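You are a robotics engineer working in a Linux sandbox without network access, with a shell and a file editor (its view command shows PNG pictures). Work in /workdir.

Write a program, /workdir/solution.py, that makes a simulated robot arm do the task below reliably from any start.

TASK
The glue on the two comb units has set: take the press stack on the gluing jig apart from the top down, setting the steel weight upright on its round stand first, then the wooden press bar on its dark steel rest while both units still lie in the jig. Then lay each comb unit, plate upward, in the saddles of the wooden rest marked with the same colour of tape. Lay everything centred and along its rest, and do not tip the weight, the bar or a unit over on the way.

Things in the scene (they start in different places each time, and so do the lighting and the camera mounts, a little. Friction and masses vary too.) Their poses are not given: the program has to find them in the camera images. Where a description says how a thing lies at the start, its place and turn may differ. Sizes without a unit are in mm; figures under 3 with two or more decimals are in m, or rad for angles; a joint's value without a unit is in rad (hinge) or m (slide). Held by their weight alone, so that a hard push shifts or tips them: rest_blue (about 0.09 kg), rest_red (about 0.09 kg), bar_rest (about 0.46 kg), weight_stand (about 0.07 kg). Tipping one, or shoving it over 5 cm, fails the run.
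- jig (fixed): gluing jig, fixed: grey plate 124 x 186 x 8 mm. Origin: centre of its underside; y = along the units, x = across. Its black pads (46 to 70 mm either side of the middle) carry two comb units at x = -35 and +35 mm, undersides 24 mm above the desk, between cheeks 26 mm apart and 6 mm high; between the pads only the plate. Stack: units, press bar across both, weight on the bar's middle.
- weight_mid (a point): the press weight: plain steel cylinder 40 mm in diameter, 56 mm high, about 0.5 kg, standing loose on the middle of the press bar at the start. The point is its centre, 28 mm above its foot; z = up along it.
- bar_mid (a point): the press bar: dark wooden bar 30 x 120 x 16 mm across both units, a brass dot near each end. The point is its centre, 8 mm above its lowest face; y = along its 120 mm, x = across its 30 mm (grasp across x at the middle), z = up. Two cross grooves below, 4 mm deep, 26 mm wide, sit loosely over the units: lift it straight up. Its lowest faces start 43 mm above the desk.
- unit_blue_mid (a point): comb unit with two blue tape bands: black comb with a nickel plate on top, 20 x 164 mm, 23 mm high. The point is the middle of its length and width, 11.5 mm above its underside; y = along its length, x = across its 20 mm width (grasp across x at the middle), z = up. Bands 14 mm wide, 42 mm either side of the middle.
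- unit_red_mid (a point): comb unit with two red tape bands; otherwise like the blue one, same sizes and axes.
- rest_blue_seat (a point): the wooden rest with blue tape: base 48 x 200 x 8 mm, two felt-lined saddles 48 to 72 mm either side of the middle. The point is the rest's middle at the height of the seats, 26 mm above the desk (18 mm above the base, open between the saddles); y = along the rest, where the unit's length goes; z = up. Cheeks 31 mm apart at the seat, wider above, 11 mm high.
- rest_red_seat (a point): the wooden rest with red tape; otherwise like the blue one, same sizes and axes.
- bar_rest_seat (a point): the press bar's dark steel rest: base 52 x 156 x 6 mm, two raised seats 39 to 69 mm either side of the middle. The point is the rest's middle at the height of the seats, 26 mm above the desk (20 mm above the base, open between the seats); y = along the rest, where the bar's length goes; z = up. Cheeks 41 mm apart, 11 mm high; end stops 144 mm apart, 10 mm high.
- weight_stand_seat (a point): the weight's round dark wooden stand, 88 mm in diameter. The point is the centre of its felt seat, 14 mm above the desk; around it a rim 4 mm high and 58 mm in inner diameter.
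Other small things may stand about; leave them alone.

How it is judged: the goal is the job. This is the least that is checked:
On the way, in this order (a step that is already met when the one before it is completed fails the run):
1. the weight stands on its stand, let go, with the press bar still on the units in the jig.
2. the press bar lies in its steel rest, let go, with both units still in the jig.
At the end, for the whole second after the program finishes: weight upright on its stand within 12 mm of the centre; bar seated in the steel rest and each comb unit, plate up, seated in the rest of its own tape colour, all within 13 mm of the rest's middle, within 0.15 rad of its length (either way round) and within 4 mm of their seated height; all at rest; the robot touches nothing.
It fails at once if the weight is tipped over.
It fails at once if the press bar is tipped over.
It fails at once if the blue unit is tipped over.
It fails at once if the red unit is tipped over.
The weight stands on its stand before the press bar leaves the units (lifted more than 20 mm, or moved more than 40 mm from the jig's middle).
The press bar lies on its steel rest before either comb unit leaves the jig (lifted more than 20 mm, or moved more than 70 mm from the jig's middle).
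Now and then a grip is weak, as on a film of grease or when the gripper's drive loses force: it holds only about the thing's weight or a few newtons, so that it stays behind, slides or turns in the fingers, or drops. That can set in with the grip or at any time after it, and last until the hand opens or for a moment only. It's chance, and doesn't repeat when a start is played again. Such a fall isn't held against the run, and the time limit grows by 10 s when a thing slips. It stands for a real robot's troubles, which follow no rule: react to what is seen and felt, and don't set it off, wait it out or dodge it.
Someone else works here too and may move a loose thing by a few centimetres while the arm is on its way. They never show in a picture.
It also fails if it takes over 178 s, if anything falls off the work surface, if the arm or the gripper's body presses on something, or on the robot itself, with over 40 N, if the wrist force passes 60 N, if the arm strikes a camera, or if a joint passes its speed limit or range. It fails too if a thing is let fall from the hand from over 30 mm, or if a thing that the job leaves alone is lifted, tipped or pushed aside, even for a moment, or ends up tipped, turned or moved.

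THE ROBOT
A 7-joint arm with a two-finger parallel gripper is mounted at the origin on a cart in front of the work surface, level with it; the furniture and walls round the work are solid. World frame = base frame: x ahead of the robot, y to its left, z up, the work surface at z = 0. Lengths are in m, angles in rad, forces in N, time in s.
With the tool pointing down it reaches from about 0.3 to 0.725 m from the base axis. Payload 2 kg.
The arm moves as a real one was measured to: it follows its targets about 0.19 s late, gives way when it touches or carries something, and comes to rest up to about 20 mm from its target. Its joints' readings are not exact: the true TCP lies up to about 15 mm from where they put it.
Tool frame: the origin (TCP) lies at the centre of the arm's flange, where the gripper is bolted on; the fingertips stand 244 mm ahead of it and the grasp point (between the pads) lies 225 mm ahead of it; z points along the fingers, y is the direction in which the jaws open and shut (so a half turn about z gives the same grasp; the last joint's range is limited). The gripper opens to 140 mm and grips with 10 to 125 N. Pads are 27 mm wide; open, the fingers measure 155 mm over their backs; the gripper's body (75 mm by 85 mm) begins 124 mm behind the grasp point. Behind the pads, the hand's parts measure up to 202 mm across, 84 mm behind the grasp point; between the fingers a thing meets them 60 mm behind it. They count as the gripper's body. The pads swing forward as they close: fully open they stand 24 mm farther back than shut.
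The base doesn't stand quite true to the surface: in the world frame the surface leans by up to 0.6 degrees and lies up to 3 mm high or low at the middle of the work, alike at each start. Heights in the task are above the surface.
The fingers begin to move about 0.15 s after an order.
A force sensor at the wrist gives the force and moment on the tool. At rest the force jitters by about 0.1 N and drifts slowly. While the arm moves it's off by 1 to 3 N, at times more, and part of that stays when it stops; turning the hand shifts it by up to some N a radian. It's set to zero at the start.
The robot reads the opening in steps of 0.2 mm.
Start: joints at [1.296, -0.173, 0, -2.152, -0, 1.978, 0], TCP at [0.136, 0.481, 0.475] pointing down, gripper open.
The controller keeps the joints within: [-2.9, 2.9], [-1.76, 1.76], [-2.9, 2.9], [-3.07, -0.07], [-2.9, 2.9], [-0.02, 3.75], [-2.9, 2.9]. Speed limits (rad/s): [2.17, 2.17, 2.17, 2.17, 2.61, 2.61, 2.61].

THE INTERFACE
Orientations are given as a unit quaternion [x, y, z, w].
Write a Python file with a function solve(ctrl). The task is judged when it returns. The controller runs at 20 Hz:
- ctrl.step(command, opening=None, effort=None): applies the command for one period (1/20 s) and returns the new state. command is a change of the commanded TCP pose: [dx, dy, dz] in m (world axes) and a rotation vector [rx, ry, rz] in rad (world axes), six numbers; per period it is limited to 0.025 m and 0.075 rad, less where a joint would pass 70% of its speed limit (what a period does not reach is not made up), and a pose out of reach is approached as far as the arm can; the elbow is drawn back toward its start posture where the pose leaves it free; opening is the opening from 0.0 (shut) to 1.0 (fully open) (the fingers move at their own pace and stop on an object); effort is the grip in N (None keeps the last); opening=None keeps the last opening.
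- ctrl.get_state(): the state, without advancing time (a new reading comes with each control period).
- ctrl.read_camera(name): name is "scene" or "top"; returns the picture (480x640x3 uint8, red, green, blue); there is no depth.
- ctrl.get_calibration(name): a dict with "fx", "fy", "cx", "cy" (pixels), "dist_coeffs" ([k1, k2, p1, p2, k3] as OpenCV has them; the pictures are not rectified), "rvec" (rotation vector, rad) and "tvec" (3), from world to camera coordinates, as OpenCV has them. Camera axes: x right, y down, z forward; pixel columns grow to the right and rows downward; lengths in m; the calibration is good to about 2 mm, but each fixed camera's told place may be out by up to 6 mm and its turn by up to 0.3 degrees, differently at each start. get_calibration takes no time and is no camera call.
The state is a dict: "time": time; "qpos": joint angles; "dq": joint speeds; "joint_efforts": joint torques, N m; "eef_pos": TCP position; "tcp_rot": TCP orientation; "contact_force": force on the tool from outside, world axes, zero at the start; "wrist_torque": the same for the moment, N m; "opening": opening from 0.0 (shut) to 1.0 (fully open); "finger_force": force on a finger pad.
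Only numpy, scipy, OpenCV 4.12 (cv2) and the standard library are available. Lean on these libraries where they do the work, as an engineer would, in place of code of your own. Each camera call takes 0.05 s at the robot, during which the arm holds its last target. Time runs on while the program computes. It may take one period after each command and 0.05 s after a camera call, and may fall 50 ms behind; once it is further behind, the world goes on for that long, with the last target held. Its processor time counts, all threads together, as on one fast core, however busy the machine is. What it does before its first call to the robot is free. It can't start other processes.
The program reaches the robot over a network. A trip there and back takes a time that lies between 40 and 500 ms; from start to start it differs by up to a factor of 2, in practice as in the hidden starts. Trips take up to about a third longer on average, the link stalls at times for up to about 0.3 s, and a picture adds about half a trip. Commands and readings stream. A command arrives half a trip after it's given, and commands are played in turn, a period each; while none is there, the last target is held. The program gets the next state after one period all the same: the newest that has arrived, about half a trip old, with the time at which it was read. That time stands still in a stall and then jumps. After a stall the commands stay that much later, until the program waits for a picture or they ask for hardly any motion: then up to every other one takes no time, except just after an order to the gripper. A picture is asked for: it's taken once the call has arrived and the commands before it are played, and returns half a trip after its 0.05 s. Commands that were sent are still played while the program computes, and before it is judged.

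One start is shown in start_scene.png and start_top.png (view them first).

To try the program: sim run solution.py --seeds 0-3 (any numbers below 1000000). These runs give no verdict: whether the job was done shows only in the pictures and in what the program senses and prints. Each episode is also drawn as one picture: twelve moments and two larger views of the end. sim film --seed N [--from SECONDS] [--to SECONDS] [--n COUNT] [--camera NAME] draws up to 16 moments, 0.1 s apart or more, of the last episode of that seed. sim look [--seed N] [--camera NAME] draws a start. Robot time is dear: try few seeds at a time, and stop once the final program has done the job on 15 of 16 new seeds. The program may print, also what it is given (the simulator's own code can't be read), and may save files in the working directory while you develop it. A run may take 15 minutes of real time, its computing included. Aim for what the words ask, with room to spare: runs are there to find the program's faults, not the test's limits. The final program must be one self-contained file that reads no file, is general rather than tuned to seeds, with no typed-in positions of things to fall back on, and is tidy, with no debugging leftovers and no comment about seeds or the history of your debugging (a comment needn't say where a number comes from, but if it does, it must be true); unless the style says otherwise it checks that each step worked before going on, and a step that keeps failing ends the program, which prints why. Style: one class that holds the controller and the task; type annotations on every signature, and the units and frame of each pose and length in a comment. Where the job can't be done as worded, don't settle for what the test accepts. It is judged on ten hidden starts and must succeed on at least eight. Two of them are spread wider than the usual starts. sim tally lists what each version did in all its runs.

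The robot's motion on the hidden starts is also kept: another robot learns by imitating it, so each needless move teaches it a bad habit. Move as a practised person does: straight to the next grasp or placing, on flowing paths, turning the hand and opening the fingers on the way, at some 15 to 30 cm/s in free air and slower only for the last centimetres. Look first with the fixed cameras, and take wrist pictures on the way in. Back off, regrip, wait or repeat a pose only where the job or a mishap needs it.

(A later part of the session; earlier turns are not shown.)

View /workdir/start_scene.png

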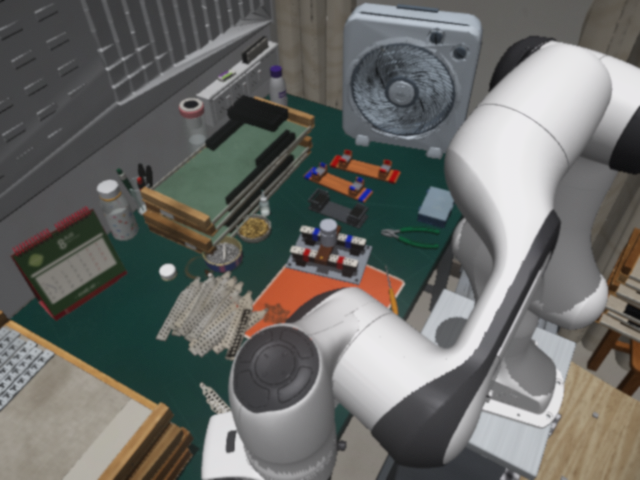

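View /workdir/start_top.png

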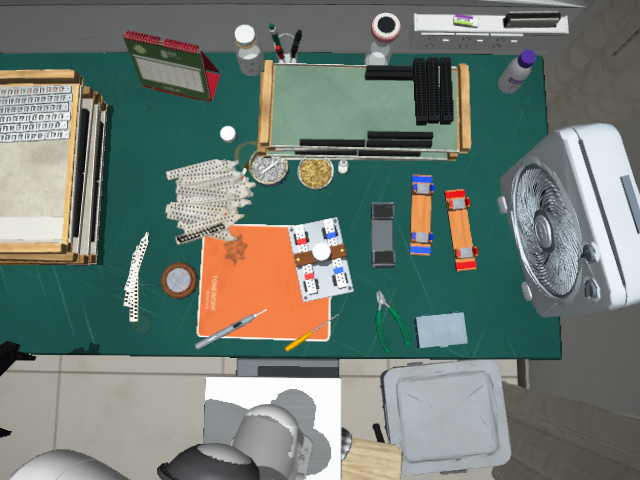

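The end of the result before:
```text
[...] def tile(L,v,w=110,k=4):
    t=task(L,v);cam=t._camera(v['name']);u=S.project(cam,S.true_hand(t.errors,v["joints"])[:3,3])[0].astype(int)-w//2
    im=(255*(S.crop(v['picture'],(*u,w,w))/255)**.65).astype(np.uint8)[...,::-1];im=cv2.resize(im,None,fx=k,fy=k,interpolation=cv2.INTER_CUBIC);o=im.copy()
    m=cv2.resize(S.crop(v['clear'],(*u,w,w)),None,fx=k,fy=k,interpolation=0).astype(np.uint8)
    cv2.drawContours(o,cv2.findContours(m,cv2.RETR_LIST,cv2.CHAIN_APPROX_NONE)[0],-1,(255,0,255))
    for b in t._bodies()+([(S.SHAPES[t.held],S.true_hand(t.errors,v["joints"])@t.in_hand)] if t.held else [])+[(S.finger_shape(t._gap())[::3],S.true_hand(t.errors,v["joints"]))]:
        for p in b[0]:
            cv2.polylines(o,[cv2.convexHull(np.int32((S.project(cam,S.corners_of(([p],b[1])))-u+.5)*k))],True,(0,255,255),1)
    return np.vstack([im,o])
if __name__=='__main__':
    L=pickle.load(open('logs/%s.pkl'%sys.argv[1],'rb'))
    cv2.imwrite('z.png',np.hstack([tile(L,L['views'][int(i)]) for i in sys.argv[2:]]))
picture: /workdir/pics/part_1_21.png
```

View /workdir/pics/part_1_21.png

```bash
cd /workdir && sed -n 253,325p solution.py; sed -n 788,840p solution.py; cat logs/17213.txt | grep -v learn | head -80
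```

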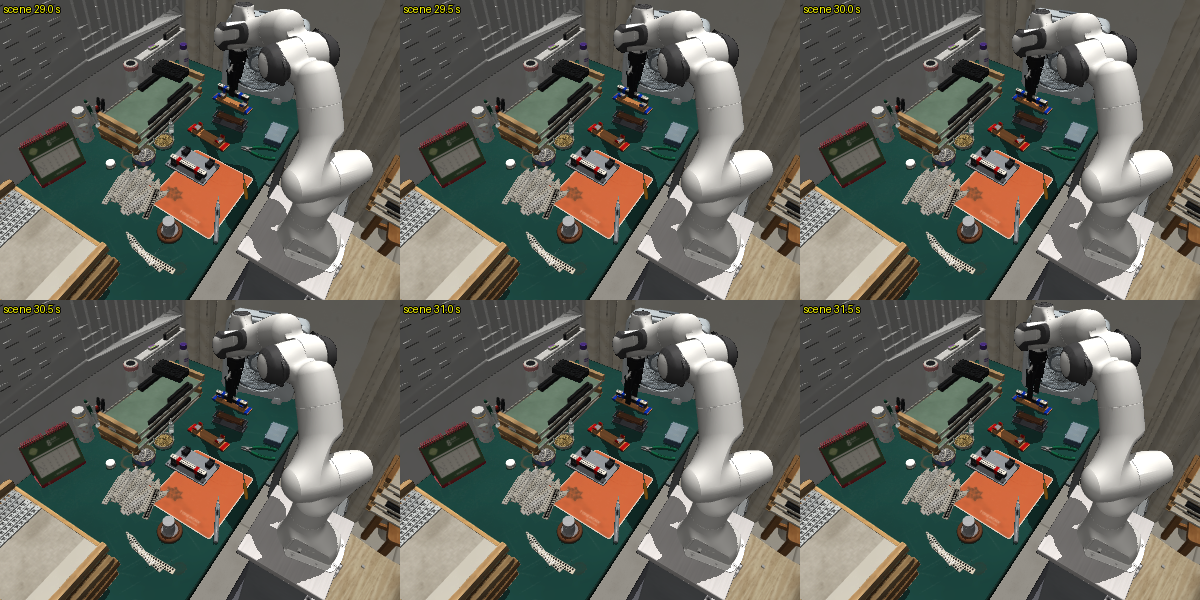

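```text
# Expected RGB of each face label; sides catch less light than tops.
FACE_COLOURS = np.float32([(0, 0, 0)] + 2 * [np.multiply(rgb, lit) for rgb in COLOURS.values() for lit in (0.45, 1)])


def project(camera: Camera, points: Array) -> Array:
    """Pixels of points (m, desk frame)."""
    local = (np.reshape(points, (-1, 3)) - camera["pose"][:3, 3]) @ camera["pose"][:3, :3]
    return cv2.projectPoints(local, np.zeros(3), np.zeros(3), camera["K"], camera["dist"])[0].reshape(-1, 2)


def back_project(camera: Camera, pixels: Array, height: float) -> Array:
    """The points (m, desk frame) at a given height (m) that are seen at the given pixels."""
    flat = cv2.undistortPoints(np.reshape(pixels, (-1, 1, 2)), camera["K"], camera["dist"])[:, 0]
    rays = np.c_[flat, np.ones(len(flat))] @ camera["pose"][:3, :3].T
    eye = camera["pose"][:3, 3]
    return eye + rays * ((height - eye[2]) / rays[:, 2:])


def marks_of(name: str, pose: Pose) -> Array:
    """Two points (m, desk frame) on a thing's centre line, at half its height, that stand for its pose."""
    return apply(pose, [(0, y, SIZES[name][2] / 2) for y in (-0.06, 0.06)])


def reseen(name: str, pose: Pose, camera: Camera, other: Camera, height: float) -> Pose:
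    """The upright pose at the given height (m) that looks to `other` as `pose` does to `camera`."""
    tail, head = back_project(other, project(camera, marks_of(name, pose)), height + SIZES[name][2] / 2)
    return rigid((*(tail + head)[:2] / 2, height), (0, 0, np.arctan2(tail[0] - head[0], head[1] - tail[1])))


def corners_of(body: Body) -> Array:
    """All corners of a body (m, desk frame)."""
    return apply(body[1], np.concatenate([corners.reshape(-1, 3) for corners, _ in body[0]]))


def cover(mask: Array, camera: Camera, body: Body, value: int, margin: int) -> None:
    """Set a mask to `value` over a body's outline and a margin (px) round it."""
    for prism in body[0]:
        outline = cv2.convexHull(np.int32(np.round(project(camera, corners_of(([prism], body[1]))))))
        cv2.fillConvexPoly(mask, outline, value)
        cv2.polylines(mask, [outline], True, value, 2 * margin)


def window_round(camera: Camera, body: Body, margin: int) -> Window:
    """The body's bounding box in the picture, with a margin (px)."""
    pixels = project(camera, corners_of(body))
    low, high = np.floor(pixels.min(0)) - margin, np.ceil(pixels.max(0)) + margin
    return int(low[0]), int(low[1]), int(high[0] - low[0]), int(high[1] - low[1])


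def crop(picture: Array, window: Window) -> Array:
    """A window of a picture as floats, zero beyond the picture's border."""
    shift = np.array([[1.0, 0, -window[0]], [0, 1.0, -window[1]]])
    return cv2.warpAffine(picture, shift, window[2:], flags=cv2.INTER_NEAREST).astype(np.float32)


def polygons_of(camera: Camera, body: Body, window: Window, first_label: int) -> list[tuple]:
    """For each prism that may show in the window: rank in the painting order, outline, upper face, label."""
    points = corners_of(body)
    pixels = project(camera, points) - window[:2]
    if np.any(pixels.max(0) < 0) or np.any(pixels.min(0) > window[2:]):
        return []
    pixels = np.int32(np.round(16 * (OVERSAMPLE * (pixels + 0.5) - 0.5)))
    ranks = points[:, 2] - 0.01 * np.linalg.norm(points[:, :2] - camera["pose"][:2, 3], axis=1)
    polygons, start = [], 0
    for corners, material in body[0]:
        middle, end = start + corners.shape[1], start + 2 * corners.shape[1]
        polygons.append((ranks[start:middle].mean(), cv2.convexHull(pixels[start:end]), pixels[middle:end],
                         first_label + 2 * MATERIALS.index(material)))
        start = end
    return polygons


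def paint(polygons: list[tuple], window: Window) -> Array:
        elif shift > 0.006 or name in self.nudged or name in self.slipped:
            self.things[name] = pose
            self.matched.add(name)
        elif name in SEAT:
            self._match(name, pose, fit)
        return True

    def _hunt(self, name: str) -> View:
        """Swing the arm out of the top camera's way and search widely for a thing; returns the picture."""
        known = self.things[name]
        bearing = np.arctan2(known[1, 3], known[0, 3])
        bearing += 0.6 if bearing < 0.25 else -0.7  # rad about the base
        self._travel(rigid((0.45 * np.cos(bearing), 0.45 * np.sin(bearing), 0.15), (0, 0, yaw_of(self._goal()))))
        view, camera = self._look("top"), self._camera("top")
        if name in SEAT:
            self.things[name] = self._discover(view, name, SHAPES[name], known, 56, np.pi)
            return view
        # Drawn as high as the bar's top it is not painted over; then guess that it lies on what is under it.
        raised = reseen(name, known, camera, camera, STACK["weight"][2, 3])
        pose = self._discover(view, name, SHAPES[name], raised, 56, np.pi)
        keel = [(0, share * SIZES[name][1], 0) for share in np.linspace(-0.8, 0.8, 9)]
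        under = self._tallest(apply(reseen(name, pose, camera, camera, 0.025), keel), 0.005, without=name)
        self.things[name] = reseen(name, pose, camera, camera, (under[:5].max() + under[4:].max()) / 2)
        return view

    def _check_hold(self, view: View, tolerance: float) -> None:
        """See whether the held thing has slid or swung between the pads by more than `tolerance` (m)."""
        name, camera, hand = self.held, self._camera("scene"), true_hand(self.errors, view["joints"])
        shape, others, view = SHAPES[name], self._bodies(), {**view, "clear": view["clear of hand"]}
        pose, fit = align(camera, view, shape, hand @ self.in_hand, SLIPPING, others)
        if fit < SURE_FIT or apart(pose, hand @ self.in_hand) > tolerance:
            for swing in (-0.4, -0.2, 0.0, 0.2, 0.4):
                start = hand @ rigid((0, 0, -0.008), (swing, 0, 0)) @ self.in_hand
                other, other_fit = align(camera, view, shape, start, SLIPPING, others)
                if other_fit > fit + 0.03:
                    pose, fit = other, other_fit
        if fit > SURE_FIT and apart(pose, hand @ self.in_hand) > tolerance:
            self._tell(f"the {name} has shifted in the fingers")
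            self.in_hand = np.linalg.inv(hand) @ pose

    def _seated(self, view: View, name: str) -> bool:
        """Whether a picture shows a thing centred on its rest and along it."""
        rest, camera, known = REST_OF[name], self._camera("top"), self.things[name]
        if np.linalg.norm(known[:2, 3] - self.things[rest][:2, 3]) > 0.05:
            return False
        self.things[name] = reseen(name, known, camera, camera, SEAT[rest])
        pose, fit = self._locate(view, name, reach=20)
        self.things[name] = pose if fit > GOOD_FIT else known
        rest_pose, rest_fit = self._locate(view, rest, reach=20)
        if rest_fit > GOOD_FIT:
            self.things[rest] = rest_pose
        across, along, _ = apply(np.linalg.inv(self.things[rest]), pose[:3, 3])
        skew = abs(np.sin(yaw_of(pose) - yaw_of(self.things[rest])))
  0.2 look top #0 err [ 0. -0. -0. -0. -0. -0.]
  0.5 look scene #1 err [ 0.  0.  0.  0. -0.  0.]
  0.5    locate top weight fit 0.55 d [7.2 3.  0. ]
  0.5    locate top bar fit 0.82 d [ 5.6 -0.9 -4.6]
  0.5    locate top blue unit fit 0.90 d [-0.8 -0.4 -2.6]
  0.5    locate top red unit fit 0.87 d [-2.1  0.4 -2.3]
  0.5    locate top jig fit 0.87 d [ 0.7 -0.1  0.1]
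  0.5    locate scene red rest fit 0.97 d [-0.9 -7.1  4.5]
  0.5    locate scene blue rest fit 0.93 d [0.1 1.6 3.7]
  0.5    locate scene weight fit 0.93 d [ 0.8 -2.2  0. ]
  0.5    locate scene red unit fit 0.90 d [-0.1 -0.5  1.4]
  0.5    locate scene blue unit fit 0.69 d [-0.2 -1.7  5. ]
  5.2 look top #2 err [-5.5 -0.4  0.3  5.2  7.3 -3.2]
  5.5 look scene #3 err [-4.2  0.  -0.4  1.2  8.9 -0.2]
  5.5    locate scene weight fit 0.92 d [ 0.1 -0.1  0. ]
  7.1 reach_down True err [-0.2 -0.1  4.5  0.3  3.4  0.3]
  7.6 look top #4 err [ 0.2 -0.6 -0.3 -1.8  3.1  0.3]
  7.7 jaws 37.4 ff 33.4 F [-0.6  1.5 24.1]
  7.7    locate top stand fit 0.90 d [ 0.  -0.1  0. ]
 10.6 look scene #5 err [ 1.9 -5.6  1.9 -5.6 -5.7  2.8]
 10.6    locate scene stand fit 0.82 d [0.1 0.4 0. ]
 12.1 set_down weight err [ 0.4  0.8 -0.3  2.2 -0.4 -1.5]
 12.6 look top #6 err [ 1.1  1.4  0.   4.  -3.  -1.8]
 12.6 jaws 67.7 ff 0.0 F [0.  0.1 0.4]
 15.0 look scene #7 err [-5.5  0.3 -0.7  3.1  1.7 -4.5]
 15.0    locate scene bar fit 0.88 d [-0.1  0.8 -4. ]
 16.4 reach_down True err [-0.8  0.1  5.   1.   2.5 -0.1]
 16.9 look top #8 err [-0.  -0.  -0.5  0.   2.   0.2]
 17.0 jaws 28.5 ff 39.2 F [0.4 0.1 0.2]
 17.0    locate top weight fit 0.93 d [ 1.2 -0.4  0. ]
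 17.0    locate top stand fit 0.90 d [-0.2 -0.5  0. ]
 17.0    locate top bar rest fit 0.89 d [-0.   0.  -0.3]
 19.5 look scene #9 err [-1.5  0.1 -0.2 -5.5 -8.7 23.8]
 19.5    hold fit 0.87 [-0.4  7.3 -1.7 -0.   8.4 33.4]
 19.5    locate scene bar rest fit 0.81 d [-0.  -0.2 -8.9]
 21.0 set_down bar err [ 0.5  0.1 -0.3  2.7 -1.6 -0.9]
 21.5 look top #10 err [ 1.4 -0.1 -0.2  1.7 -4.2 -0.6]
 21.5 jaws 58.4 ff 0.0 F [ 0.2 -0.4  0.1]
 23.8 look scene #11 err [-0.7 -0.6  1.8 -5.5  3.3  5.5]
 23.8    locate scene blue unit fit 0.71 d [ 0.3 -1.6  9.1]
 25.3 reach_down True err [-0.1 -0.6  6.1  2.   1.1 -4. ]
 25.8 look top #12 err [ 0.4  0.2 -0.   2.   1.4 -1.5]
 25.8 jaws 18.0 ff 38.9 F [ 0.2 -0.5  0.6]
 25.8    locate top bar fit 0.94 d [-0.9  1.4  2. ]
 25.8    locate top bar rest fit 0.91 d [-0.1  0.1 -0.1]
 25.8    locate top blue rest fit 0.92 d [ 0.1  0.  -1.7]
 28.6 look scene #13 err [-5.1  2.3 -0.7 -1.4 -1.1 -3.3]
 28.6    hold fit 0.76 [ 1.3  6.6 -3.6  0.8 -5.1  0.7]
 28.6    locate scene blue rest fit 0.80 d [-0.2  0.3  5.2]
 30.2 set_down blue unit err [ 2.1  7.6  4.3  6.   0.4 14.3]
 30.7 look top #14 err [ 2.   7.8  0.3  6.2  0.6 13. ]
 30.7 jaws 48.8 ff 0.0 F [-0.8  8.3  2. ]
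 33.7 look scene #15 err [ -4.5 -19.4   1.3 -17.1  -0.2 -11.4]
 33.7    locate scene red unit fit 0.86 d [ 0.2 -0.1 -1.6]
 35.2 reach_down True err [-0.6 -1.2  4.9  1.2  1.1 -4.1]
 35.6 look top #16 err [-0.2 -0.2 -0.5  1.4  1.5 -1.7]
 35.7 jaws 18.0 ff 38.9 F [ 0.4 -0.4  0.4]
 35.7    locate top blue unit fit 0.90 d [1.  2.3 8.2]
 35.7    locate top blue rest fit 0.89 d [-0.5  4.3 17.5]
 35.7    locate top red rest fit 0.97 d [0.  0.  0.3]
 37.8 look scene #17 err [-3.4  0.2  0.7 -3.2 -3.6 -4.5]
 37.8    hold fit 0.92 [-1.2  7.7  0.8  0.6  0.   3.8]
 37.8    locate scene red rest fit 0.92 d [-0.1  0.5  6.5]
 39.7 set_down red unit err [ 0.7  0.9  0.   2.1 -1.   0. ]
 40.2 look top #18 err [ 1.   0.7  0.   1.3 -2.8 -0.1]
 40.2 jaws 49.0 ff 0.0 F [ 0.1 -0.6  0.1]
 41.4 look scene #19 err [ 0.8  0.3  0.9  3.  -7.5  4.3]
 41.4    locate scene red unit fit 0.92 d [0.9 0.4 8. ]
 41.4    locate scene red rest fit 0.93 d [0.1 0.3 5.4]
```

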